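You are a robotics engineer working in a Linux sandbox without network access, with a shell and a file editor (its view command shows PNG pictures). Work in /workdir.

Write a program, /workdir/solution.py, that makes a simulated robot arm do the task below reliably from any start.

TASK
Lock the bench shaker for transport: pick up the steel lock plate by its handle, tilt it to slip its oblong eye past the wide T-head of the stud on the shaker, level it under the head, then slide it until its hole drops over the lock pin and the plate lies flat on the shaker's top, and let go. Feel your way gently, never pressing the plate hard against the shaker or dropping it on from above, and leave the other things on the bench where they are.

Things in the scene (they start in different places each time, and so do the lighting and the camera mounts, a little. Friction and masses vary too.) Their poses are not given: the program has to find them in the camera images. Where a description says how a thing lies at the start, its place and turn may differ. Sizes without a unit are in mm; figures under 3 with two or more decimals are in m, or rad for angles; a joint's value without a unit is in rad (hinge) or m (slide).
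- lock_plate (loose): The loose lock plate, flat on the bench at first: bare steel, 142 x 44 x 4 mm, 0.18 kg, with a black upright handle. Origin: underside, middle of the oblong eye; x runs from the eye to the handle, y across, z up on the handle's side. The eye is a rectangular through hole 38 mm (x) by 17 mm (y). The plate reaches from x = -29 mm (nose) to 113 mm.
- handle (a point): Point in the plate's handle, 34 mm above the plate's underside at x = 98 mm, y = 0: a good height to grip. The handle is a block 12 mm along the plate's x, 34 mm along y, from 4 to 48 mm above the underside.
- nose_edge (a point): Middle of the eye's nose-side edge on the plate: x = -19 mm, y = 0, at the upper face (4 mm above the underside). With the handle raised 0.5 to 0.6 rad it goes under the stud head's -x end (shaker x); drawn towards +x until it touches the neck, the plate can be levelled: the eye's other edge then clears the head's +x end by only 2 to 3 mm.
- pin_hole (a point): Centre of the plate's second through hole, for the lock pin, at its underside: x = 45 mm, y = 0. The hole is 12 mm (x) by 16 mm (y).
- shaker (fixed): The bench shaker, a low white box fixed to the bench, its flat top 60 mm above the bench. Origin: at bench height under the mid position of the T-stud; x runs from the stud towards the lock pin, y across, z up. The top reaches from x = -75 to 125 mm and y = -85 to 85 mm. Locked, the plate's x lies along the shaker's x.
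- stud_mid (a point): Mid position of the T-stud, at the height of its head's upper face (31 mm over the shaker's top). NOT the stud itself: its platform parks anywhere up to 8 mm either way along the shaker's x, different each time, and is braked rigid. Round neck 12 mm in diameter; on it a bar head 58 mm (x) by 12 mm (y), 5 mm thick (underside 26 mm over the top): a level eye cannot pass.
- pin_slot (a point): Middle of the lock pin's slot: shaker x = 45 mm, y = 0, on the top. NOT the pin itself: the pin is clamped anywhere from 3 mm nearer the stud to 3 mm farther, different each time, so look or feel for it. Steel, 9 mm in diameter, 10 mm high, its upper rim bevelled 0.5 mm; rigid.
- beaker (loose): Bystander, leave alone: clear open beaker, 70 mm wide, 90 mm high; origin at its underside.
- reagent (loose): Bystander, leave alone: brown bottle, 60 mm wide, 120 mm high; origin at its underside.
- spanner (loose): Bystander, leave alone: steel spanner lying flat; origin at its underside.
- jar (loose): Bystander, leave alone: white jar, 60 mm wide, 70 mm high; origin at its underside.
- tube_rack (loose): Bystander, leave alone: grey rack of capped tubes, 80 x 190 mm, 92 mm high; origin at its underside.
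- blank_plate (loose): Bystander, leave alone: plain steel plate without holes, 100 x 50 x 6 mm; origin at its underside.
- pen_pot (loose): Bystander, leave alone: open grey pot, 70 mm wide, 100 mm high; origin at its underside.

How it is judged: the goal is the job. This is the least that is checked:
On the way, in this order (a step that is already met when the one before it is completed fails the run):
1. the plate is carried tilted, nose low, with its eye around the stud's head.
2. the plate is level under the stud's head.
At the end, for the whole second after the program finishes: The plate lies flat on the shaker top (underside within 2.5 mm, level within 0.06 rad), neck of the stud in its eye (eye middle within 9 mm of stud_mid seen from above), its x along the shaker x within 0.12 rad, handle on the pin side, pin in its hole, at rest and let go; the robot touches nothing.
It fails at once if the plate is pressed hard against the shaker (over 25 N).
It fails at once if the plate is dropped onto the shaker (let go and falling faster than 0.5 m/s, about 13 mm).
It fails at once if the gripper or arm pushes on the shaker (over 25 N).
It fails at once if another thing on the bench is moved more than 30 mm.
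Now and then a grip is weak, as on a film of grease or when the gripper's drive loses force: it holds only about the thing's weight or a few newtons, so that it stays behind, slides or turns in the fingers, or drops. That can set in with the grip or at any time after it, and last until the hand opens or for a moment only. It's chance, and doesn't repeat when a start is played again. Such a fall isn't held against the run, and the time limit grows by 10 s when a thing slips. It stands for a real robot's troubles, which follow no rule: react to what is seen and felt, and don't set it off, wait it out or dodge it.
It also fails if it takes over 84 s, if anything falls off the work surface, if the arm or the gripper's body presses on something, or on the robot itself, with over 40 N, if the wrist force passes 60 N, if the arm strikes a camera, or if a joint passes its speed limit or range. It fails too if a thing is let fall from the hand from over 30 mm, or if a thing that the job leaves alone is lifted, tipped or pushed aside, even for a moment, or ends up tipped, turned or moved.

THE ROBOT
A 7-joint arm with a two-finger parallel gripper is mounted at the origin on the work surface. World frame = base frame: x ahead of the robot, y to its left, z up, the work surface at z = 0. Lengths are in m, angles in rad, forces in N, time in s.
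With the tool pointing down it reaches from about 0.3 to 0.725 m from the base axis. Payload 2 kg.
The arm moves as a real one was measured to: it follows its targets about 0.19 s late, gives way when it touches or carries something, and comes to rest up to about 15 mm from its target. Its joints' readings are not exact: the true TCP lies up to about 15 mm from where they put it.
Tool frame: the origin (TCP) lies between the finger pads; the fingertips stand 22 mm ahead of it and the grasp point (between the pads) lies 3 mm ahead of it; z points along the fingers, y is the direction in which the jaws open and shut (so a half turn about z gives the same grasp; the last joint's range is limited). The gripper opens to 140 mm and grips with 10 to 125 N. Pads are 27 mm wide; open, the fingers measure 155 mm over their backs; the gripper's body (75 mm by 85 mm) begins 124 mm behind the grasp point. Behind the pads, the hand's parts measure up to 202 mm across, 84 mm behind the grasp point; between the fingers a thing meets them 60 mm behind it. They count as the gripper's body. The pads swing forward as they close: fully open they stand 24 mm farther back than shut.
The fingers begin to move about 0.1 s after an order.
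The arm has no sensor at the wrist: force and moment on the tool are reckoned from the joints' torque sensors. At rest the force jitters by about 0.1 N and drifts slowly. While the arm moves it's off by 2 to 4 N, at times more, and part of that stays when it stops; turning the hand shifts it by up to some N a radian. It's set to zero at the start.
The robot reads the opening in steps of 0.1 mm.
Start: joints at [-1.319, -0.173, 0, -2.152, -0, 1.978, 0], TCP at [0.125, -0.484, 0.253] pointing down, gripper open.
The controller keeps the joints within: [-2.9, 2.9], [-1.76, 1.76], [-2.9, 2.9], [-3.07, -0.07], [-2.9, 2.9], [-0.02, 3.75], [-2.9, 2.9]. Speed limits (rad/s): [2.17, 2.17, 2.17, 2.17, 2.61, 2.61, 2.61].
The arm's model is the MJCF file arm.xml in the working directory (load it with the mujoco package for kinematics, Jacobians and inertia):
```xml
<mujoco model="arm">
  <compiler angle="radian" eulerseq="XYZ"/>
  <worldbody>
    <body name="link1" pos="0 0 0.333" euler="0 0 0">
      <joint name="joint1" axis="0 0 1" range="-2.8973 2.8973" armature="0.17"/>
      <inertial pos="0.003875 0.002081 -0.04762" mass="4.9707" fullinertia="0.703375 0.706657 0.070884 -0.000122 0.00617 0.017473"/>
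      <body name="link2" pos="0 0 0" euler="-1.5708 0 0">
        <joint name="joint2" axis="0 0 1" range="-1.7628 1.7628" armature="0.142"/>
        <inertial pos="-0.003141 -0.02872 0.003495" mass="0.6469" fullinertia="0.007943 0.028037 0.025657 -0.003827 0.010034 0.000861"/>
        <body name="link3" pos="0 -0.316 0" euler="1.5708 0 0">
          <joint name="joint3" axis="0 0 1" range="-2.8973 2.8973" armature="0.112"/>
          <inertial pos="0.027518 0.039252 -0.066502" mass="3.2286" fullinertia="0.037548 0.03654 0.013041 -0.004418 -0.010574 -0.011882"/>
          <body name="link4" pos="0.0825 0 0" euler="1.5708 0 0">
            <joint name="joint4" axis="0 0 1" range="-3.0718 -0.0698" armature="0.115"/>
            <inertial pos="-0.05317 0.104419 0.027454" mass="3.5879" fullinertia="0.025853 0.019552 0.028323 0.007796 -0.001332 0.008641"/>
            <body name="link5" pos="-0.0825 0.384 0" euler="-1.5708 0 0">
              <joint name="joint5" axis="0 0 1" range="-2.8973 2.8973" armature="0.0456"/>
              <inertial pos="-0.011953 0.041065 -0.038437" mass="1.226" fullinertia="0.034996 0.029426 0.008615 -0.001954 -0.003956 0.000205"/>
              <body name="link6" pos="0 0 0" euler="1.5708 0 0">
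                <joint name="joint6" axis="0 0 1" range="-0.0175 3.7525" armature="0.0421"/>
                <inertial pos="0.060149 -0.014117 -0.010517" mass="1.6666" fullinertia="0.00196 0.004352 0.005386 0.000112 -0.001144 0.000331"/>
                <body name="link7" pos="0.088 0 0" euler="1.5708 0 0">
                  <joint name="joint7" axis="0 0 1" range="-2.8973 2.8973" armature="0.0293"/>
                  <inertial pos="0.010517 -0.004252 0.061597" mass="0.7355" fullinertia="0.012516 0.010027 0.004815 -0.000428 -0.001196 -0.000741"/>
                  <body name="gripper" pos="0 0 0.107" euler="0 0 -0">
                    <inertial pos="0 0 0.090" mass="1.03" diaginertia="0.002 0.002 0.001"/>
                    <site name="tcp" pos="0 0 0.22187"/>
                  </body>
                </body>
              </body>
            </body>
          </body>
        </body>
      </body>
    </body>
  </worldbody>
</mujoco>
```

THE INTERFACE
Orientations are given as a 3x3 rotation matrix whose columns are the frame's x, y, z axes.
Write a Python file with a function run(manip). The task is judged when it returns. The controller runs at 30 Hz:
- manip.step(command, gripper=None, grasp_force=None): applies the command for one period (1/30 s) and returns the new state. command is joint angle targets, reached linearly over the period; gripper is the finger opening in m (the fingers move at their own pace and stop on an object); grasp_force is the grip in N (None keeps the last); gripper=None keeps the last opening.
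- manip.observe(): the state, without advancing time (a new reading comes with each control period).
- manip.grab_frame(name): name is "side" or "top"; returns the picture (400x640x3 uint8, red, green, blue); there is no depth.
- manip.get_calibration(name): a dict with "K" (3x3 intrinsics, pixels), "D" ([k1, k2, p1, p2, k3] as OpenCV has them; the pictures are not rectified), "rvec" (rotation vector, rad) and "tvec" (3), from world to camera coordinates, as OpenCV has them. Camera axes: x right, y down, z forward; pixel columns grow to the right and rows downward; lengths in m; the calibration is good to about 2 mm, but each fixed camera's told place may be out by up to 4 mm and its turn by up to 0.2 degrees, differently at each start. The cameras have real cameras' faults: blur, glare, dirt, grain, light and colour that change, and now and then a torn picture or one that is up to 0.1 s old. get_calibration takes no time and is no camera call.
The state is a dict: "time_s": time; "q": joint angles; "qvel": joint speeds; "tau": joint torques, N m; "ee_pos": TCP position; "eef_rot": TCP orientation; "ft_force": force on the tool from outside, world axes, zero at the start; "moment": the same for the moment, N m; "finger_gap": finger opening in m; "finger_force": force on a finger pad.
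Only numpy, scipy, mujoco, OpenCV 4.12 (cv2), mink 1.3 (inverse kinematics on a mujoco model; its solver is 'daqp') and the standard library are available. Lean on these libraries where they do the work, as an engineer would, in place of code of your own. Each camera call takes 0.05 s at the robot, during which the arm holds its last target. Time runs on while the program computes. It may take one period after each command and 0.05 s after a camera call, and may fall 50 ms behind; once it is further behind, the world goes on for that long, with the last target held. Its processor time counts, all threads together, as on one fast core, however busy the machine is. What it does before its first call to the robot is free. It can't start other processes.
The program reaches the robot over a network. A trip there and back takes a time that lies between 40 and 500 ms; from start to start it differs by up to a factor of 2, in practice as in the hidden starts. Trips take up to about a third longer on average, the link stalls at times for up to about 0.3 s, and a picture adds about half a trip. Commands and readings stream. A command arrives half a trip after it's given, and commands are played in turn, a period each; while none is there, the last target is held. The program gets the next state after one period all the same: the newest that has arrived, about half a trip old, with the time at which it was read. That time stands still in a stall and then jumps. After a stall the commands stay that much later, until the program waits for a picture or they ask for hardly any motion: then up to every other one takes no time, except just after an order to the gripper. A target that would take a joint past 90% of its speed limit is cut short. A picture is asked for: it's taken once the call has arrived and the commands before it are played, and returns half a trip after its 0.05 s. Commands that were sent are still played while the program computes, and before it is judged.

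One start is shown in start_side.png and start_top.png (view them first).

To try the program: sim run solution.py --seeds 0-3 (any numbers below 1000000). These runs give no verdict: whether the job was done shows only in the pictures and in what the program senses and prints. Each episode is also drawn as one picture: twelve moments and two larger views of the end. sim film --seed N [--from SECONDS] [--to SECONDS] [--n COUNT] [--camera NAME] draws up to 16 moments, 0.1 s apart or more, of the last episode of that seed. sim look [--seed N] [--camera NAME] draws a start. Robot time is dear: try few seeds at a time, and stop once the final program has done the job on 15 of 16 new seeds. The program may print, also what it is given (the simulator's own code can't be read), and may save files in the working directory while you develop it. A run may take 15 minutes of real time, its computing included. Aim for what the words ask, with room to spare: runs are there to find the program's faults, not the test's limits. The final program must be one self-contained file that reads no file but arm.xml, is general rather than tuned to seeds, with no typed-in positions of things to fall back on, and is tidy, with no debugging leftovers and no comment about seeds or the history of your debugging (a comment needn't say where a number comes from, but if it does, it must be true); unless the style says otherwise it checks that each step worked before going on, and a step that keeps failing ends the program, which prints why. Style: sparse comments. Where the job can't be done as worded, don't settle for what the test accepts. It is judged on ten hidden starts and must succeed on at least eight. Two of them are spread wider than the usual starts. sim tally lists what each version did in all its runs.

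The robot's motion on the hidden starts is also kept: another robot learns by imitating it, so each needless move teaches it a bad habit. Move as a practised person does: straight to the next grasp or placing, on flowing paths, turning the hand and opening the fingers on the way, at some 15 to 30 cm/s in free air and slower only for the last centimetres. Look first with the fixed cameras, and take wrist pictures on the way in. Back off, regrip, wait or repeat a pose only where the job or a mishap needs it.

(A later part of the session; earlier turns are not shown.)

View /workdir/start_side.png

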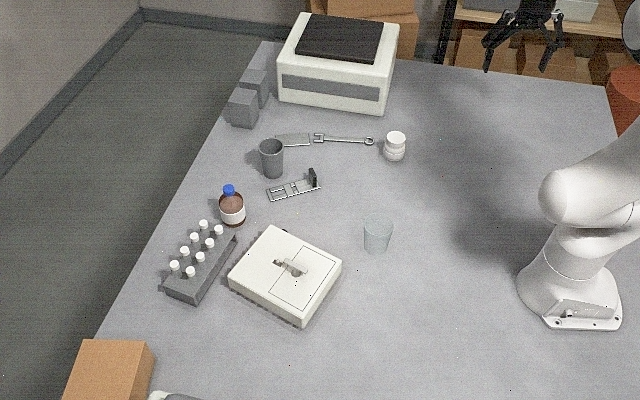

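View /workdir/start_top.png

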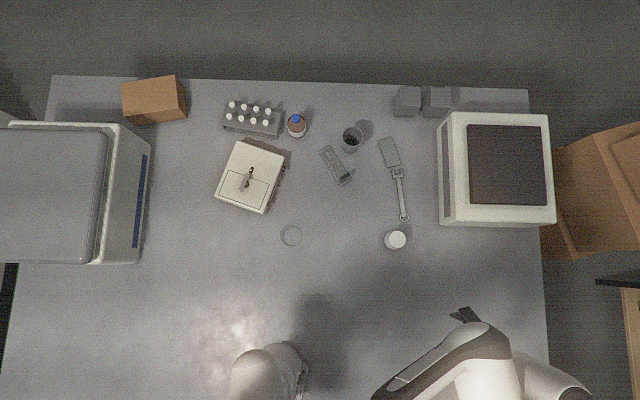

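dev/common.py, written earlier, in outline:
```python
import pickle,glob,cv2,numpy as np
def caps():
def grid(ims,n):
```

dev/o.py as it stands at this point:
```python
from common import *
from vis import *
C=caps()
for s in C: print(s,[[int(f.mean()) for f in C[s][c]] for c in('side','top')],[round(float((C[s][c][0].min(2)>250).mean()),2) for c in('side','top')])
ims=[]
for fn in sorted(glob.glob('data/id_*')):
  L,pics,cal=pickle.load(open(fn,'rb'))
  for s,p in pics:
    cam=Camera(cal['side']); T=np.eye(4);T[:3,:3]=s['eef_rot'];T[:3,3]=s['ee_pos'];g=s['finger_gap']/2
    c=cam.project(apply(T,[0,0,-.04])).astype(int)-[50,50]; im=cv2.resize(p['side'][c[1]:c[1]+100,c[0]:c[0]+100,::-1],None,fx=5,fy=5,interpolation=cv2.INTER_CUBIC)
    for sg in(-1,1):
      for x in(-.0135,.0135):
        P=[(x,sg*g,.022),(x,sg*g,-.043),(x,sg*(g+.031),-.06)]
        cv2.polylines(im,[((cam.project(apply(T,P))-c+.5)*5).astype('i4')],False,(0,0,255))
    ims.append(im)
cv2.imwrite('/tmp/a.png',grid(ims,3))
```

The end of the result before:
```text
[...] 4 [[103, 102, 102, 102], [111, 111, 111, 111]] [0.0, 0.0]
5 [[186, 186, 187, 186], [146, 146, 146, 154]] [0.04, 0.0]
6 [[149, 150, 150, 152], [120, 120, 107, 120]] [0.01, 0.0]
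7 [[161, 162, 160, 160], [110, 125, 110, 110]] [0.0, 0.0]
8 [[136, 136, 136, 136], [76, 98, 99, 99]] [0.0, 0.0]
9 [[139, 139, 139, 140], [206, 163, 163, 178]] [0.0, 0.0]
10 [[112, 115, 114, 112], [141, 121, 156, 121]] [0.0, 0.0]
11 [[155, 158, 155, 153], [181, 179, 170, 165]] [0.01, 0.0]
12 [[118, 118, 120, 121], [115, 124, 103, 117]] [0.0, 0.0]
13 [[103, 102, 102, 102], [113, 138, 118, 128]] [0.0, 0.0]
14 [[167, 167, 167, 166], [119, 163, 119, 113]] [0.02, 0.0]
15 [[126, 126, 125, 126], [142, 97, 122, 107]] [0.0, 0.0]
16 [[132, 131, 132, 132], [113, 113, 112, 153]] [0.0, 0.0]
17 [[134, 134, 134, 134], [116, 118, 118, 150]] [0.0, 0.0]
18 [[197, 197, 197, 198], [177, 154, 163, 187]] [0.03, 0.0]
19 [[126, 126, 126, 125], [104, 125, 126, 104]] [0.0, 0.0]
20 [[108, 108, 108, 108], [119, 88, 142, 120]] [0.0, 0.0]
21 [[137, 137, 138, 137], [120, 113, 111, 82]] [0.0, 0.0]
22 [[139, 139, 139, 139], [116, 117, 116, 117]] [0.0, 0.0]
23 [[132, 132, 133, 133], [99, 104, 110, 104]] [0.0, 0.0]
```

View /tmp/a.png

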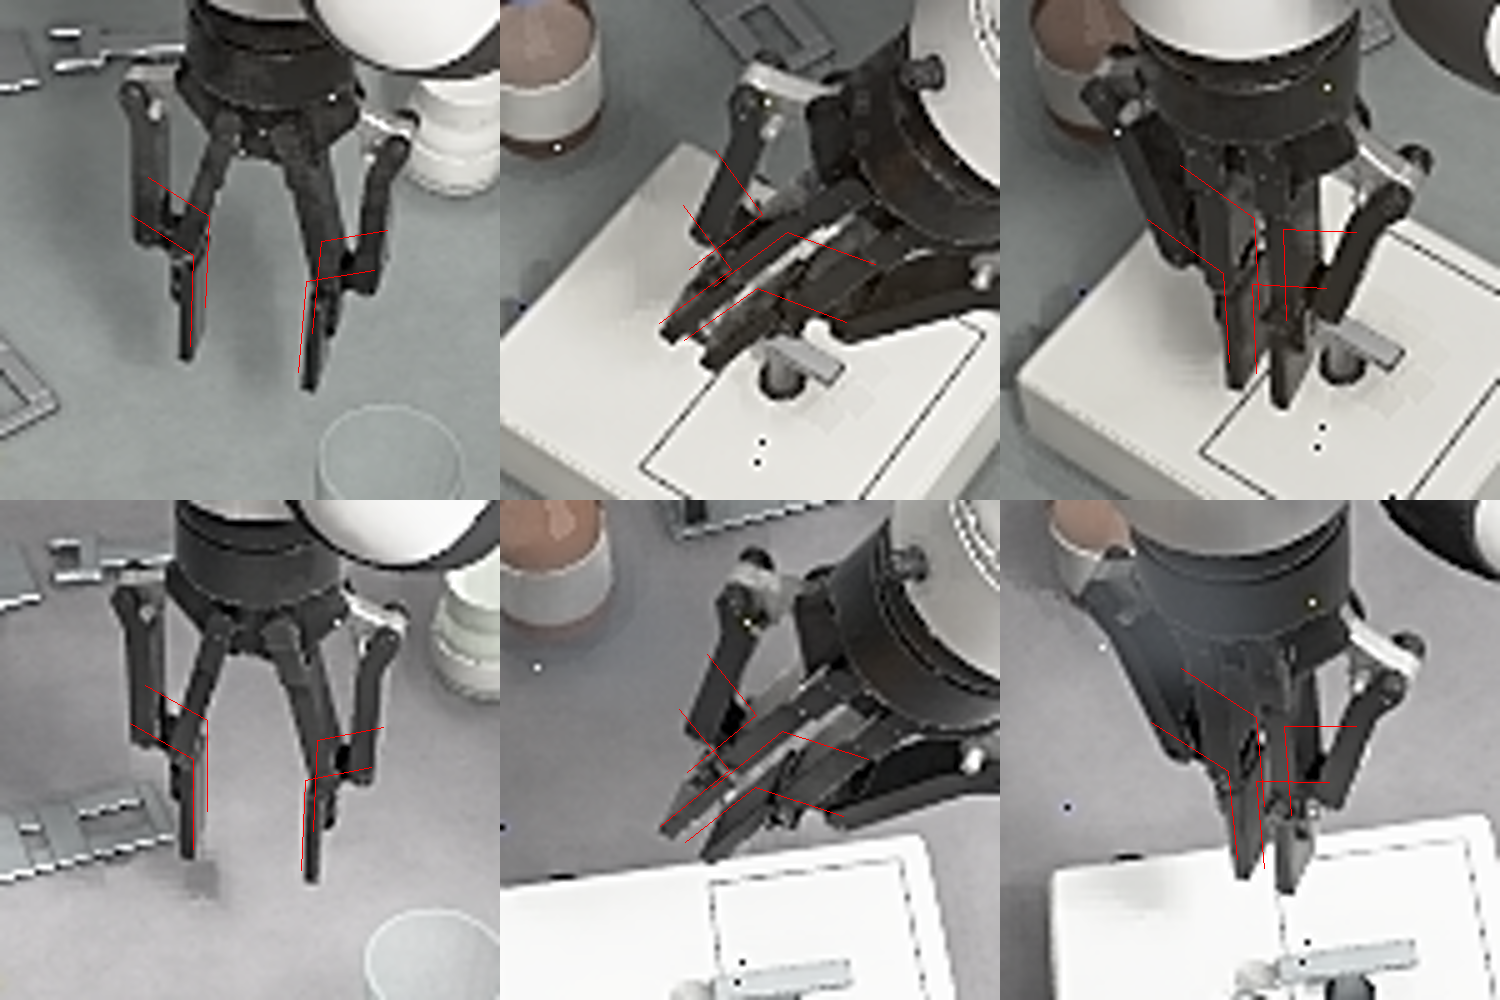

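```bash
cd /workdir; cat > solution.py <<'E'
"""Locks the bench shaker: the lock plate goes over the T-stud and down onto the pin."""
import cv2
import mink
import mujoco
import numpy as np
from scipy import fft
from scipy.spatial.transform import Rotation

cv2.setNumThreads(1)
inv, norm = np.linalg.inv, np.linalg.norm
MM = 1e-3
DT = 1 / 30
UP = np.array([0.0, 0.0, 1.0])


class Setback(Exception):
    """A step did not work out."""


# ---------------------------------------------------------------- geometry

def pose(p=(0, 0, 0), rotvec=(0, 0, 0)):
    T = np.eye(4)
    T[:3, :3] = cv2.Rodrigues(np.array(rotvec, float))[0]
    T[:3, 3] = p
    return T


def apply(T, points):
    return np.asarray(points) @ T[:3, :3].T + T[:3, 3]


def yaw_of(T):
    return np.arctan2(T[1, 0], T[0, 0])


def rotvec_of(T):
    return Rotation.from_matrix(T[:3, :3]).as_rotvec()


def wrap(angle):
    return (angle + np.pi) % (2 * np.pi) - np.pi


def ease(t, start, duration):
    u = np.clip((t - start) / duration, 0, 1)
    return u ** 3 * (10 - 15 * u + 6 * u * u)


def rect(x0, x1, y0, y1):
    return [(x0, y0), (x1, y0), (x1, y1), (x0, y1)]


def circle(r, n=12, x=0):
    return [(x + r * np.cos(a), r * np.sin(a)) for a in np.arange(n) * 2 * np.pi / n]


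def cuboid(x0, x1, y0, y1, z0, z1):
    return np.array([(*p, z) for p in rect(x0, x1, y0, y1) for z in (z0, z1)]) * MM


# ---------------------------------------------------------------- models (mm)

def walls(lower, z0, upper, z1):
    return [[(*lower[i - 1], z0), (*lower[i], z0), (*upper[i], z1), (*upper[i - 1], z1)] for i in range(len(lower))]


def block(x0, x1, y0, y1, z0, z1, bevel, shade):
    """Faces of a box as (painting order, shade, corners)."""
    foot, top = rect(x0, x1, y0, y1), rect(x0 + bevel, x1 - bevel, y0 + bevel, y1 - bevel)
    faces = [(0, f"{shade} side {i}", f) for i, f in enumerate(walls(foot, z0, foot, z1 - bevel))]
    if bevel:
        faces += [(1, f"{shade} bevel {i}", f) for i, f in enumerate(walls(foot, z1 - bevel, top, z1))]
    return faces + patch(top, z1, shade)


def patch(outline, z, shade):
    p = [(*q, z) for q in outline]
    return [(2, shade, [p[0], *p[i:i + 3]]) for i in range(1, len(p) - 2, 2)]


def post(outline, z0, z1, shade):
    return [(0, shade, f) for f in walls(outline, z0, outline, z1)]


class Model:
    """Groups of faces, painted in turn. The groups in `sliding` can shift along x."""

    def __init__(self, *groups, sliding=()):
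        faces = [(*f, k in sliding) for k, g in enumerate(groups) for f in sorted(g, key=lambda f: f[0])]
        names, shade = np.unique([f[1] for f in faces], return_inverse=True)
        self.shade, self.shades = shade + 1, len(names) + 1
        self.corners = c = np.array([f[2] for f in faces], float) * MM
        self.sliding = np.array([f[3] for f in faces])[:, None, None] * np.array([1, 0, 0])
        self.normals = np.cross(c[:, 1] - c[:, 0], c[:, 2] - c[:, 1])


PLATE_BARS = [(-29, -19, -22, 22), (-19, 19, 8.5, 22), (-19, 19, -22, -8.5), (19, 39, -22, 22),
              (39, 51, 8, 22), (39, 51, -22, -8), (51, 113, -22, 22)]
PLATE = Model([f for bar in PLATE_BARS for f in block(*bar, 0, 4, 1, "steel")],
              block(92, 104, -17, 17, 4, 48, 0, "handle"))
PLATE_LINES = [rect(-29, 113, -22, 22), rect(-19, 19, -8.5, 8.5), rect(-19, 19, -8.5, 8.5), rect(39, 51, -8, 8)]
NOSE = np.array([-19, 0, 4]) * MM
HOLE = np.array([45, 0, 0]) * MM
GRIP = np.array([98, 0, 40]) * MM
PLATE_CENTRE = np.array([55, 0, 6]) * MM
PLATE_WEIGHT = 0.18 * 9.81

PLATFORM_SEAM = [(-61, -60, -70, 70), (25, 26, -70, 70), (-61, 26, -70.5, -69.5), (-61, 26, 69.5, 70.5)]
SHAKER = Model(block(-75, 125, -85, 85, 0, 60, 2, "case"),
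               [f for s in PLATFORM_SEAM for f in patch(rect(*s), 60, "seam")] + patch(circle(10.5), 60, "collar"),
               patch(rect(34, 56, -5.5, 5.5), 60, "slot"),
               post(circle(4.5, 8, 45), 60, 70, "pin") + patch(circle(4.5, 8, 45), 70, "tip"),
               post(circle(6, 8), 60, 86, "neck"),
               block(-29, 29, -6, 6, 86, 91, 1, "head"), sliding=(1, 4, 5))
SHAKER_LINES = [rect(-75, 125, -85, 85), rect(-60.5, 25.5, -70, 70)]
TOP = 60 * MM


# ---------------------------------------------------------------- vision

class Camera:
    def __init__(self, calibration):
        self.K, self.D = np.array(calibration["K"]), np.array(calibration["D"])
        self.T = pose(calibration["tvec"], calibration["rvec"])

    def project(self, points):
        c = apply(self.T, points)
        x, y = c[..., 0] / c[..., 2], c[..., 1] / c[..., 2]
        k1, k2, p1, p2, k3 = self.D
        r = x * x + y * y
        gain = 1 + r * (k1 + r * (k2 + r * k3))
        u = x * gain + 2 * p1 * x * y + p2 * (r + 2 * x * x)
        v = y * gain + 2 * p2 * x * y + p1 * (r + 2 * y * y)
        return np.stack([u * self.K[0, 0] + self.K[0, 2], v * self.K[1, 1] + self.K[1, 2]], -1)


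def merge(frames):
    grey = [f.astype("f4").mean(2) for f in frames]
    level = np.mean([g.mean() for g in grey])
    return np.median([g * (level / g.mean()) for g in grey], 0).astype("f4")


def bandpass(image, sigma):
    return cv2.GaussianBlur(image, (0, 0), sigma) - cv2.GaussianBlur(image, (0, 0), 3 * sigma)


def find_outline(cameras, images, outlines, z, count, turns=90):
    """Best (score, pose) matches, anywhere within reach, of flat outlines lying at height z."""
    cell = 2.5 * MM
    xs, ys = np.arange(0.2, 0.87, cell), np.arange(-0.5, 0.5, cell)
    grid = np.stack(np.broadcast_arrays(xs[:, None], ys[None], z), -1)
    shape = [fft.next_fast_len(n + 20) for n in grid.shape[:2]]
    edges = 0
    for name, camera in cameras.items():
        flat = cv2.remap(images[name], camera.project(grid).astype("f4"), None, cv2.INTER_CUBIC,
                         borderMode=cv2.BORDER_REPLICATE)
        g = cv2.Sobel(flat, -1, 0, 1) + 1j * cv2.Sobel(flat, -1, 1, 0)
        power = np.abs(g) ** 2
        edges = edges + g * g / (power + 12 * np.median(power) + 1e-6)  # squared, so light-dark equals dark-light
    edges = cv2.GaussianBlur(edges.real, (0, 0), 0.8) + 1j * cv2.GaussianBlur(edges.imag, (0, 0), 0.8)
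    spectrum = fft.fft2(edges.astype("c8"), shape)

    sides = [(complex(*o[i - 1]), complex(*o[i])) for o in outlines for i in range(len(o))]
    samples = [(p, -((b - a) / abs(b - a)) ** 2) for a, b in sides for p in np.linspace(a, b, int(abs(b - a)))]
    points, facing = np.array(samples).T
    peaks = []
    for yaw in np.arange(turns) * 2 * np.pi / turns:
        p = points * np.exp(1j * yaw) * MM / cell
        kernel = np.zeros(shape, "c8")
        np.add.at(kernel, (-np.rint(p.real).astype(int), -np.rint(p.imag).astype(int)), np.conj(facing * np.exp(2j * yaw)))
        score = fft.ifft2(spectrum * fft.fft2(kernel)).real[:len(xs), :len(ys)] / len(points)
        for _ in range(count):
            i, j = np.unravel_index(score.argmax(), score.shape)
            peaks.append((score[i, j], xs[i], ys[j], yaw))
            score[max(i - 12, 0):i + 12, max(j - 12, 0):j + 12] = 0
    best = []
    for s, x, y, yaw in sorted(peaks, reverse=True):
        if len(best) < count and all(np.hypot(x - b[1], y - b[2]) > 0.015 or np.cos(yaw - b[3]) < 0.95 for b in best):
            best.append((s, x, y, yaw))
    return [(s, pose((x, y, 0), yaw * UP)) for s, x, y, yaw in best]


class View:
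    """A window of a picture, compared with drawings of a model whose shades are fitted to it.

    `empty` is the same scene without the thing; `hidden` lists point clouds whose hulls cover it."""
    FINE = 5

    def __init__(self, camera, image, model, T, margin=8, empty=None, hidden=()):
        self.camera, self.model = camera, model
        uv = camera.project(apply(T, model.corners)).reshape(-1, 2)
        limit = np.array(image.shape[::-1])
        self.origin = np.clip(uv.min(0).astype(int) - margin, 0, limit - 48)
        end = np.clip(uv.max(0).astype(int) + margin, self.origin + 48, limit)
        self.size = end - self.origin
        window = np.s_[self.origin[1]:end[1], self.origin[0]:end[0]]
        self.image = image[window]
        self.empty = np.zeros_like(self.image) if empty is None else empty[window] / empty[window].mean()
        self.mask = np.ones(self.image.shape, bool)
        for points in hidden:
            self.mask &= ~self.hull(points)
        rows, cols = np.indices(self.size[::-1] * self.FINE) // self.FINE
        self.cell = (rows * self.size[0] + cols) * model.shades

    def hull(self, points):
        corners = cv2.convexHull(np.rint(self.camera.project(points) - self.origin).astype("i4"))
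        return cv2.fillConvexPoly(np.zeros(self.image.shape, "u1"), corners, 1) > 0

    def labels(self, T, slide):
        corners = self.model.corners + self.model.sliding * slide
        seen = np.einsum("ij,ij->i", inv(self.camera.T @ T)[:3, 3] - corners[:, 0], self.model.normals) > 0
        uv = (self.camera.project(apply(T, corners[seen])) - self.origin + 0.5) * self.FINE - 0.5
        out = np.zeros(self.size[::-1] * self.FINE, "u1")
        for quad, shade in zip(np.rint(uv * 16).astype("i4"), self.model.shade[seen]):
            cv2.fillConvexPoly(out, quad, int(shade), cv2.LINE_8, 4)
        return out

    def layers(self, T, slide, sigma):
        """The pixels near the model, and what the background and each shade add to them."""
        count = np.bincount((self.cell + self.labels(T, slide)).ravel(), minlength=self.image.size * self.model.shades)
        cover = count.reshape(*self.image.shape, -1).astype("f4") / self.FINE ** 2
        near = (cv2.dilate((cover[..., 0] < 0.9).astype("u1"), np.ones((5, 5))) > 0) & self.mask
        cover[..., 0] *= self.empty
        return near, bandpass(cover, sigma)[near].astype(float)

    def draw(self, T, slide, shades):
        labels = self.labels(T, slide)
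        table = np.zeros(256, "f4")
        table[1:len(shades)] = shades[1:]
        thing, gaps = (cv2.resize(a, tuple(self.size), interpolation=cv2.INTER_AREA)
                       for a in (cv2.LUT(labels, table), (labels == 0).astype("f4")))
        return thing + gaps * self.empty * np.float32(shades[0])

    def compare(self, T, slide, sigma):
        near, A = self.layers(T, slide, sigma)
        y = bandpass(self.image, sigma)[near]
        w = np.ones(len(y))
        for _ in range(3):
            shades = np.linalg.solve((A.T * w) @ A + 2e-3 * np.eye(A.shape[1]), (A.T * w) @ y)
            residual = y - A @ shades
            noise = 1.5 * np.median(np.abs(residual)) + 0.2 if len(y) else 1.0
            w = 1 / (1 + (residual / (2.5 * noise)) ** 2)
        return near, A, shades, residual, w / (12 * noise ** 2)

    def match(self, T, slide=0.0, sigma=0.9):
        """Share of the detail near the model that its drawing explains."""
        near, A, shades, residual, _ = self.compare(T, slide, sigma)
        y = residual + A @ shades
        return 1 - (residual @ residual + 1) / (y @ y + 1)

    def shift_scores(self, T, reach):
        """The match for each shift of the drawing by up to `reach` pixels."""
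        near, A = self.layers(T, 0.0, 0.9)
        detail, old = bandpass(self.image, 0.9), bandpass(self.empty, 0.9)
        detail = detail - old * np.float32((detail * old)[self.mask].sum() / ((old * old)[self.mask].sum() + 1e-9))
        detail = np.tanh(detail / (2 * detail[self.mask].std() + 1e-3)) * self.mask
        windows = np.lib.stride_tricks.sliding_window_view(np.pad(detail, reach), (2 * reach + 1,) * 2)[near]
        y, A = windows.reshape(len(A), -1), A[:, 1:]
        b = A.T @ y
        explained = (b * np.linalg.solve(A.T @ A + 2e-2 * np.eye(A.shape[1]), b)).sum(0)
        return (explained / ((y * y).sum(0) + 1e-6)).reshape(2 * reach + 1, -1).astype("f4")


def search(views, T, reach):
    """T shifted by up to `reach` to where the views agree best."""
    steps = np.arange(-reach, reach + MM / 2, MM)
    shifts = np.stack(np.meshgrid(steps, steps, steps), -1).reshape(len(steps), -1, 3)
    total, pixels = 0, int(reach / (1.5 * MM)) + 2
    for view in views:
        uv = view.camera.project(T[:3, 3] + shifts) - view.camera.project(T[:3, 3]) + pixels
        total = total + cv2.remap(view.shift_scores(T, pixels), uv.astype("f4"), None, cv2.INTER_CUBIC)
    return pose(shifts.reshape(-1, 3)[total.argmax()]) @ T


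def fit(views, T, spread, sigmas, slide=0.0):
    """Gauss-Newton fit of the drawing to the views. `spread` is how far x, y, z, roll, pitch, yaw
    and slide may be off (0 holds one); `sigmas` is the blur in each round."""
    spread = np.array(spread, float)
    free = np.flatnonzero(spread)
    nudges = np.diag([0.6 * MM] * 3 + [0.03, 0.015, 0.012, 0.6 * MM])[free]

    def at(x):
        return T @ pose(x[:3], x[3:6]), slide + x[6]

    x = np.zeros(7)
    for sigma in sigmas:
        H, g = np.diag(spread[free] ** -2.0), -x[free] / spread[free] ** 2
        for view in views:
            near, A, shades, residual, w = view.compare(*at(x), sigma)
            J = np.stack([bandpass(view.draw(*at(x + d), shades) - view.draw(*at(x - d), shades), sigma)[near]
                          / (2 * d.sum()) for d in nudges], 1)
            J = J - A @ np.linalg.solve((A.T * w) @ A + 1e-6 * np.eye(A.shape[1]), (A.T * w) @ J)
            H += (J.T * w) @ J
            g += (J.T * w) @ residual
        x[free] += 1.2 * np.linalg.solve(H, g)
    return at(x)


def locate_stud(cameras, images):
    """Frame at the foot of the stud, and the stud's offset from its mid position.

    The cameras are shifted so that they agree on it, which takes out their mounting errors."""
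    _, rough = find_outline(cameras, images, SHAKER_LINES, TOP, 1)[0]
    studs, slides = {}, []
    for name, camera in cameras.items():
        view = View(camera, images[name], SHAKER, rough)
        T, _ = fit([view], rough, [0.01, 0.01, 0, 0, 0, 0.05, 0], (2.5, 1.8, 1.4))
        view.mask = view.hull(apply(T, cuboid(-69, 119, -79, 79, 60, 60)))
        slide = max(np.arange(-12, 13, 2) * MM, key=lambda s: view.match(T, s, 1.3))
        T, slide = fit([view], T, [0.004, 0.004, 0, 0, 0, 0.02, 0.01], (1.5, 1.2, 1, 0.8, 0.8), slide)
        if view.match(T, slide) < 0.55:
            raise Setback(f"the {name} camera does not show the shaker clearly")
        studs[name] = T @ pose((slide, 0, TOP))
        slides.append(slide)
    first = next(iter(studs.values()))
    turn = np.mean([yaw_of(inv(first) @ T) for T in studs.values()])
    stud = pose(np.mean([T[:3, 3] for T in studs.values()], 0), (yaw_of(first) + turn) * UP)
    for name, camera in cameras.items():
        camera.T = camera.T @ studs[name] @ inv(stud)
    return stud, float(np.clip(np.mean(slides), -8 * MM, 8 * MM))


def locate_tall_things(cameras, images):
    """Centres of the round things (pot, beaker, bottle) that are tall enough to meet the knuckles."""
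    rims = [(34, 0.1), (35, 0.09), (29, 0.08)]
    return [T[:2, 3] for radius, z in rims
            for score, T in find_outline(cameras, images, [circle(radius)], z, 4, turns=1) if score > 0.55]


def locate_flat_plate(cameras, images):
    """The plate lying on the bench, as (match, pose)."""
    found = []
    for _, T in find_outline(cameras, images, PLATE_LINES, 3 * MM, 3):
        views = [View(camera, images[name], PLATE, T) for name, camera in cameras.items()]
        poses = [fit([view], T, [0.01, 0.01, 0, 0, 0, 0.1, 0], (2, 1.5, 1.2, 1, 0.9))[0] for view in views]
        between = inv(poses[0]) @ poses[1]
        found.append((np.mean([v.match(P) for v, P in zip(views, poses)]),
                      poses[0] @ pose(between[:3, 3] / 2, rotvec_of(between) / 2)))
        if found[-1][0] > 0.7:
            break
    return max(found, key=lambda f: f[0])


# ---------------------------------------------------------------- arm

class Arm:
    """Follows TCP poses closely. The arm acts as a spring with sticky joints (the figures below were
    fitted to its motion), so targets are offset to make up for friction, drag and load."""
    JOINT_STIFFNESS = np.diag([40.0, 30, 50, 25, 35, 25, 10])
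    JOINT_DAMPING = np.diag([5.1, 7.8, 5.5, 6.4, 3.9, 2.4, 1.3])
    FLANGE_STIFFNESS = np.repeat([370.0, 13.6], 3)
    FLANGE_DAMPING = np.repeat([36.0, 2.0], 3)
    FRICTION = np.array([0.75, 1.03, 0.5, 0.93, 1.2, 0.64, 0.39])
    BIAS = np.array([0.11, -1.08, -0.2, 0.66, 0.14, 0.27, 0.07])
    CLOSE = np.array([1.0, 1.0, 1.5, 1.2, 2.0, 2.0, 4.0]) * 1e-3

    def __init__(self, manip):
        self.manip = manip
        self.model = mujoco.MjModel.from_xml_path("arm.xml")
        self.config = mink.Configuration(self.model)
        self.reach = mink.FrameTask("tcp", "site", 1.0, 0.3)
        self.elbow = mink.PostureTask(self.model, [0, 0, 0.02, 0, 0, 0, 0])
        self.elbow.set_target(np.zeros(7))
        self.state = manip.observe()
        self.q, self.speed = np.array(self.state["q"]), np.zeros(7)
        self.target = self.tcp
        self.history = [self.q]
        self.slip_sign = np.zeros(7)
        self.lag = 6.0
        self.opening, self.grip_force = None, None
        self.load = None

    @property
    def tcp(self):
        T = np.eye(4)
        T[:3, :3], T[:3, 3] = self.state["eef_rot"], self.state["ee_pos"]
        return T

    def solve(self, T, q, rounds=3):
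        self.config.update(q)
        self.reach.set_target(mink.SE3.from_matrix(T))
        for _ in range(rounds):
            self.config.integrate_inplace(mink.solve_ik(self.config, [self.reach, self.elbow], 1.0, "daqp", 1e-5), 1.0)
        return self.config.q.copy()

    def jacobian(self, point):
        J = np.zeros((6, 7))
        mujoco.mj_jac(self.model, self.config.data, J[:3], J[3:], np.array(point), self.model.body("gripper").id)
        return J

    def step(self, T, press=None):
        """One period towards T. `press` is (point, force, axes): along these axes the point pushes and yields."""
        q = self.solve(T, self.q)
        speed = (q - self.q) / DT
        data = self.config.data
        J = self.jacobian(data.body("gripper").xpos)
        stiffness = self.JOINT_STIFFNESS + (J.T * self.FLANGE_STIFFNESS) @ J
        damping = self.JOINT_DAMPING + (J.T * self.FLANGE_DAMPING) @ J
        mujoco.mj_makeM(self.model, data)
        torque = np.zeros(7)
        mujoco.mj_mulM(self.model, data, torque, np.clip((speed - self.speed) / DT, -3, 3))
        torque += damping @ speed + self.BIAS

        error = self.history[-min(round(self.lag), len(self.history))] - self.state["q"]
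        if self.load is not None:
            torque += self.jacobian(apply(T, self.load))[2] * PLATE_WEIGHT
        if press is not None:
            point, force, axes = press
            J = self.jacobian(point)
            torque += force @ J[:3]
            error = error - np.linalg.pinv(J)[:, :3] @ axes.T @ axes @ J[:3] @ error
        self.slip_sign += 0.5 * (np.clip(speed / 0.005 + error / self.CLOSE, -1, 1) - self.slip_sign)
        torque += self.FRICTION * self.slip_sign

        self.q, self.speed, self.target = q, speed, T
        self.history.append(q)
        self.state = self.manip.step(np.clip(q + np.linalg.solve(stiffness, torque), *self.model.jnt_range.T),
                                     self.opening, self.grip_force)

    def photograph(self, names):
        frames, times = [], []
        for name in names:
            frames.append(self.manip.grab_frame(name))
            self.state = self.manip.observe()
            times.append(self.state["time_s"])
        if len(names) > 2:
            trip = (np.median(np.diff(times)) - 0.05) / 1.5
            self.lag = float(np.clip(trip / DT + 1.5, 2, 22))
        self.history += [self.q] * 25
        return frames


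# ---------------------------------------------------------------- the job

TILT = 0.58
HOVER = np.array([-39, 0, 54]) * MM   # nose edge in the stud's frame
ENTRY_HEIGHT = 20.5 * MM
CARRY_HEIGHT = 0.145
HAND = [cuboid(-20, 20, -24, 24, -50, 26), cuboid(-25, 25, -72, 72, -150, -45), cuboid(-50, 50, -50, 50, -300, -120)]


class Job:
    def __init__(self, manip):
        self.arm = Arm(manip)
        self.cameras = {name: Camera(manip.get_calibration(name)) for name in ("side", "top")}
        self.held = None   # TCP in the plate's frame
        self.width = None

    def pictures(self, count):
        names = list(self.cameras) * count
        frames = self.arm.photograph(names)
        return {name: merge(frames[i::len(self.cameras)]) for i, name in enumerate(self.cameras)}

    def follow(self, path, duration):
        for t in np.arange(1, np.ceil(duration / DT) + 1) * DT:
            self.arm.step(path(t))

    def settle(self, extra=0.15):
        T = self.arm.target
        self.follow(lambda t: T, self.arm.lag * DT + extra)

    def hand_for(self, point, where, tilt):
        """TCP pose that puts a point of the held plate at `where` in the stud's frame."""
        return self.stud @ pose(where, (0, -tilt, 0)) @ pose(-point) @ self.held

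    def felt(self, point):
        """Where a point of the held plate is now, in the stud's frame."""
        return apply(inv(self.stud) @ self.arm.tcp @ inv(self.held), point)

    def survey(self):
        self.scene = self.pictures(3)
        self.stud, self.slide = locate_stud(self.cameras, self.scene)
        self.tall = locate_tall_things(self.cameras, self.scene)
        match, plate = locate_flat_plate(self.cameras, self.scene)
        print("stud", self.stud[:3, 3], yaw_of(self.stud), self.slide, "plate", match, plate[:3, 3], yaw_of(plate), self.arm.lag)
        return plate

    def wrist_angle(self, T):
        """Roughly the last joint's angle for a pose with the tool near upright."""
        return wrap(np.arctan2(T[1, 3], T[0, 3]) - yaw_of(T))

    def choose_grasp(self, plate):
        """(TCP in the plate's frame, width gripped): across the handle's broad faces unless a thing is in the way."""
        options = []
        for quarter in range(4):
            held = pose(GRIP + 3 * MM * UP, quarter * np.pi / 2 * UP) @ pose(rotvec=(np.pi, 0, 0))
            width = 12 * MM if quarter % 2 else 34 * MM
            pick, place = self.wrist_angle(plate @ held), self.wrist_angle(self.stud @ held)
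            knuckles = np.array([20 * MM, width / 2 + 54 * MM])
            gaps = [norm(np.maximum(np.abs(apply(inv(plate @ held), (*c, 0))[:2]) - knuckles, 0)) - 35 * MM for c in self.tall]
            cost = abs(pick - place) + 0.5 * abs(pick - self.arm.q[6]) + (0 if quarter % 2 else 8)
            cost += 1000 * max(12 * MM - min(gaps, default=1), 0) + 100 * (max(abs(pick), abs(place) + 0.2) > 2.75)
            options.append((cost, quarter, held, width))
        return min(options)[2:]

    def travel(self, goal, height, pace=0.3, last=1.2):
        """A flowing move: up to `height`, across while turning, and down to the goal."""
        start = self.arm.target
        across = goal[:3, 3] - start[:3, 3]
        height = max(height, goal[2, 3])
        rise = max(height - start[2, 3], 0)
        turn = self.arm.q[6] - self.wrist_angle(start) + 0.0
        swing = np.arctan2(goal[1, 3], goal[0, 3]) - np.arctan2(start[1, 3], start[0, 3])
        turn = swing - (self.wrist_angle(goal) - self.wrist_angle(start))
        lean = rotvec_of(goal @ inv(pose(rotvec=turn * UP) @ start))
        t_rise = 0.45 + 2.2 * np.sqrt(rise) if rise > 0.005 else 0.0
        t_across = max(0.6 + norm(across[:2]) / pace, 0.3 + abs(turn) / 1.05, 0.5 + norm(lean) / 0.5)
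        t0 = 0.6 * t_rise
        drop = height - goal[2, 3]
        t_drop = last * (0.45 + 2.2 * np.sqrt(drop)) if drop > 0.002 else 1e-3
        t1 = t0 + t_across - min(0.3 * t_across, 0.4 * t_drop)

        def path(t):
            u = ease(t, t0, t_across)
            T = pose(rotvec=lean * u) @ pose(rotvec=turn * u * UP) @ start
            T[:3, 3] = start[:3, 3] + across * u
            T[2, 3] = (start[2, 3] + rise * ease(t, 0, t_rise + 1e-6) + (height - start[2, 3] - rise) * u
                       - drop * ease(t, t1, t_drop))
            return T

        self.follow(path, max(t1 + t_drop, t0 + t_across))

    def pick(self, plate):
        arm = self.arm
        held, self.width = self.choose_grasp(plate)
        arm.opening, arm.grip_force = self.width + 46 * MM, 100.0
        self.travel(plate @ held, 0.17)
        self.settle(0.0)
        T = arm.target
        for opening in np.linspace(arm.opening, 0, 16):
            arm.opening = opening
            arm.step(T)
        self.settle(0.25)
        print("grip", arm.state["time_s"], self.width, arm.state["finger_gap"], arm.state["finger_force"])
        self.held = held
        arm.load = apply(inv(held), PLATE_CENTRE)

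    def sight(self):
        images = self.pictures(1)
        tcp = self.arm.tcp
        T = guess = tcp @ inv(self.held)
        for reach in (20 * MM, 0):
            hand = [apply(T @ self.held, part) for part in HAND]
            views = [View(camera, images[name], PLATE, T, 16 if reach else 8, self.scene[name], hand)
                     for name, camera in self.cameras.items()]
            if reach:
                T = search(views, T, reach)
        T, _ = fit(views, T, [0.004] * 3 + [0.03, 0.03, 0.03, 0], (1.5, 1.2, 1, 0.9, 0.8, 0.8))
        print("sight", self.arm.state["time_s"], [round(v.match(T), 2) for v in views],
              np.round(1e3 * (apply(inv(self.stud) @ T, NOSE) - apply(inv(self.stud) @ guess, NOSE)), 1), np.round(rotvec_of(inv(guess) @ T), 3))
        self.held = inv(T) @ tcp

    def shift(self, point, legs, tilt, duration):
        """Moves a point of the plate through overlapping legs (displacement, start, duration), ending at `tilt`."""
        start = inv(self.stud) @ self.arm.target @ inv(self.held)
        origin, turn = apply(start, point), rotvec_of(start @ pose(rotvec=(0, tilt, 0)))

        def path(t):
            where = origin + sum(np.array(d) * ease(t, t0, span) for d, t0, span in legs)
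            return self.stud @ pose(where, turn * (1 - ease(t, 0, legs[0][2]))) @ pose(rotvec=(0, -tilt, 0)) @ pose(-point) @ self.held

        self.follow(path, duration)

    def aimed(self, point):
        return apply(inv(self.stud) @ self.arm.target @ inv(self.held), point)

    def report(self, what, point):
        T = inv(self.stud) @ self.arm.tcp @ inv(self.held)
        print(what, round(self.arm.state["time_s"], 1), "aim", np.round(self.aimed(point) * 1e3, 1), "felt", np.round(self.felt(point) * 1e3, 1),
              np.round(rotvec_of(T), 3), "F", np.round(self.arm.state["ft_force"] @ self.stud[:3, :3], 1))

    def hook(self):
        off = HOVER - self.aimed(NOSE)
        self.shift(NOSE, [((off[0], off[1], 0), 0, 0.7), ((0, 0, off[2] - 14 * MM), 0.1, 0.8)], TILT, 0.9)
        self.settle()
        self.report("low", NOSE)
        held = self.held
        self.sight()
        off = HOVER - self.aimed(NOSE)
        self.shift(NOSE, [((off[0], off[1], 0), 0, 0.4), ((0, 0, off[2] + ENTRY_HEIGHT - HOVER[2]), 0.2, 1.0),
                          ((-HOVER[0] - 8 * MM + 6 * MM, 0, 0), 0.9, 1.4), ((0, 0, 10 * MM), 2.0, 0.7)], TILT, 2.7)
        self.settle()
        self.report("hooked", NOSE)

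    def level(self):
        arm = self.arm
        where = self.felt(NOSE) * [1, 0, 1]
        axes = self.stud[:3, [0, 2]].T
        force = np.array([3.5, 2.0]) @ axes
        for t in np.arange(0, 2.6 + arm.lag * DT, DT):
            where += (self.felt(NOSE) - where) * [1, 0, 1] * DT / 0.4
            arm.step(self.hand_for(NOSE, where, TILT * (1 - ease(t, 0, 2.6))), (apply(self.stud, where), force, axes))
        self.report("level", NOSE)

    def seat(self):
        arm = self.arm
        self.held = pose(self.felt(NOSE) * [1, 0, 1] - np.array([-6, 0, 26]) * MM) @ pose() @ self.held if False else self.held
        self.held = pose(self.felt(NOSE) * [1, 0, 1] - np.array([-6, 0, 26]) * MM) @ self.held
        pin = 45 * MM - self.slide
        here = self.aimed(HOLE)
        begin = min(here[0] - MM, pin + 7 * MM)
        self.shift(HOLE, [((0, 0, 7 * MM - here[2]), 0, 1.0), ((begin - here[0], 0, 0), 0.35, 0.6)], 0, 1.0)
        self.settle(0)
        self.report("on pin", HOLE)
        where = np.array([begin, 0, self.felt(HOLE)[2]])
        while self.felt(HOLE)[2] > 7 * MM and where[0] > pin - 14 * MM:
            where[0] -= 0.008 * DT
            where[2] += (self.felt(HOLE)[2] - where[2]) * DT / 0.4
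            arm.step(self.hand_for(HOLE, where, 0), (apply(self.stud, where), -2.5 * UP, UP[None]))
        self.report("dropped", HOLE)
        here = self.aimed(HOLE)
        self.shift(HOLE, [((self.felt(HOLE)[0] + MM - here[0], 0, 0), 0, 0.3), ((0, 0, -5 * MM - here[2]), 0, 0.7)], 0, 0.7)
        self.settle()
        self.report("down", HOLE)

    def release(self):
        arm = self.arm
        arm.load = None
        T = arm.tcp
        for opening in np.linspace(self.width, self.width + 30 * MM, 12):
            arm.opening = opening
            arm.step(T)
        self.follow(lambda t: pose(0.07 * UP * ease(t, 0, 0.9)) @ T, 0.9)
        self.settle(0)
        self.pictures(1)

    def run(self):
        plate = self.survey()
        self.pick(plate)
        self.travel(self.hand_for(NOSE, HOVER, TILT), CARRY_HEIGHT + self.held[2, 3])
        self.settle()
        self.report("hover", NOSE)
        self.sight()
        self.hook()
        self.level()
        self.seat()
        self.release()


def run(manip):
    Job(manip).run()
E
cat > dev/wrap.py <<'E'

import pickle as _pk, time as _tm, traceback as _tb
_run=run
class _Log:
    def __init__(s,m): s.m=m; s.L=[]; s.F=[]; s.cal={c:m.get_calibration(c) for c in('side','top')}; s.job=None
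    def get_calibration(s,n): return s.m.get_calibration(n)
    def observe(s): return s.m.observe()
    def grab_frame(s,n):
        f=s.m.grab_frame(n); j=s.job; s.F.append(dict(name=n,img=f,s=s.m.observe(),i=len(s.L),held=getattr(j,'held',None))); return f
    def step(s,c,g=None,f=None):
        r=s.m.step(c,g,f); j=s.job
        s.L.append(dict(r,cmd=np.array(c),g=g,ref=j.arm.target,qref=j.arm.q,held=j.held,lag=j.arm.lag,load=j.arm.load)); return r
_init=Job.__init__
def _i(self,m): m.job=self; _init(self,m)
Job.__init__=_i
def run(manip):
    l=_Log(manip)
    try: _run(l)
    except Exception: print(_tb.format_exc())
    finally:
        key=int(abs(l.cal['side']['tvec'][0])*1e6); print('key',key)
        _pk.dump(dict(L=l.L,F=l.F,cal=l.cal,stud=getattr(l.job,'stud',None)),open('data/run_%d.pkl'%key,'wb'))
E
cat > go.sh <<'E'
cat solution.py dev/wrap.py > dev/logged.py; sim run dev/logged.py --seeds $1
E
cat > dev/o.py <<'E'
from common import *
import sys; sys.path.insert(0,'.')
from solution import *
import time
for s,d in caps().items():
    cams={c:Camera(d['cal'][c]) for c in d['cal']}; im={c:merge(d[c][:3]) for c in cams}; t=time.process_time()
    S,sl=locate_stud(cams,im); tall=locate_tall_things(cams,im); m,P=locate_flat_plate(cams,im); t=time.process_time()-t
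    j=Job.__new__(Job); j.stud=S; j.tall=tall; j.arm=type('a',(),dict(q=np.zeros(7))); h,w=j.choose_grasp(P)
    print(s,'%.2f %.1f m %.2f w %d'%(t,sl*1e3,m,w*1e3),'%.2f %.2f'%(j.wrist_angle(P@h),j.wrist_angle(S@h)),len(tall),[np.round(x*1e3) for x in (apply(inv(P),(*c,0))[:2]-[.098,0] for c in tall) if norm(x)<.12])
E
python dev/o.py
```

```text
0 1.17 5.8 m 0.78 w 34 0.49 0.51 10 [array([77., 13.]), array([82., 11.]), array([87.,  9.])]
1 1.08 -1.8 m 0.85 w 34 -0.68 0.02 10 [array([ 67., -74.]), array([ 67., -79.]), array([82., 45.]), array([ 66., -93.])]
2 1.14 3.3 m 0.77 w 34 -1.67 0.48 10 [array([-33.,  13.])]
3 1.01 -1.2 m 0.75 w 12 0.38 1.73 8 []
4 1.07 -2.1 m 0.83 w 12 -0.07 -1.07 6 [array([-47., 100.]), array([-43., 106.]), array([-43., 109.])]
5 1.12 -2.5 m 0.76 w 12 -0.38 1.99 8 []
6 1.02 1.0 m 0.85 w 12 -0.58 1.87 6 [array([-58.,  93.])]
7 1.18 5.8 m 0.77 w 12 0.57 2.04 11 [array([  5., -96.])]
8 1.06 -2.5 m 0.87 w 12 0.69 1.70 10 []
9 1.04 6.2 m 0.83 w 12 -0.60 -1.55 6 []
10 1.06 -0.6 m 0.79 w 12 -0.13 -1.15 9 []
11 1.02 6.4 m 0.90 w 12 -0.95 2.11 7 []
12 1.03 -4.5 m 0.82 w 12 -0.87 -1.05 10 []
13 1.13 7.5 m 0.85 w 12 0.75 2.01 7 []
14 1.05 1.7 m 0.91 w 12 0.33 1.55 8 []
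15 0.97 -6.2 m 0.95 w 34 -0.97 0.59 10 [array([-41.,  15.])]
16 1.06 -8.0 m 0.80 w 12 -0.10 -1.25 6 [array([43., 94.]), array([47., 97.]), array([ 49., 105.])]
17 0.95 -2.4 m 0.84 w 12 0.53 -1.30 8 [array([28., 65.]), array([29., 68.]), array([32., 69.])]
18 1.05 0.8 m 0.69 w 12 0.60 2.12 11 [array([18., 83.]), array([19., 80.]), array([ 8., 83.])]
19 1.03 3.6 m 0.84 w 12 0.02 2.16 8 []
20 0.84 -6.9 m 0.90 w 12 1.06 1.79 8 []
21 0.97 8.0 m 0.75 w 12 -0.28 -1.06 8 []
22 0.90 6.7 m 0.89 w 12 -1.13 -1.47 8 []
23 1.04 5.5 m 0.85 w 12 0.45 2.07 12 []
```

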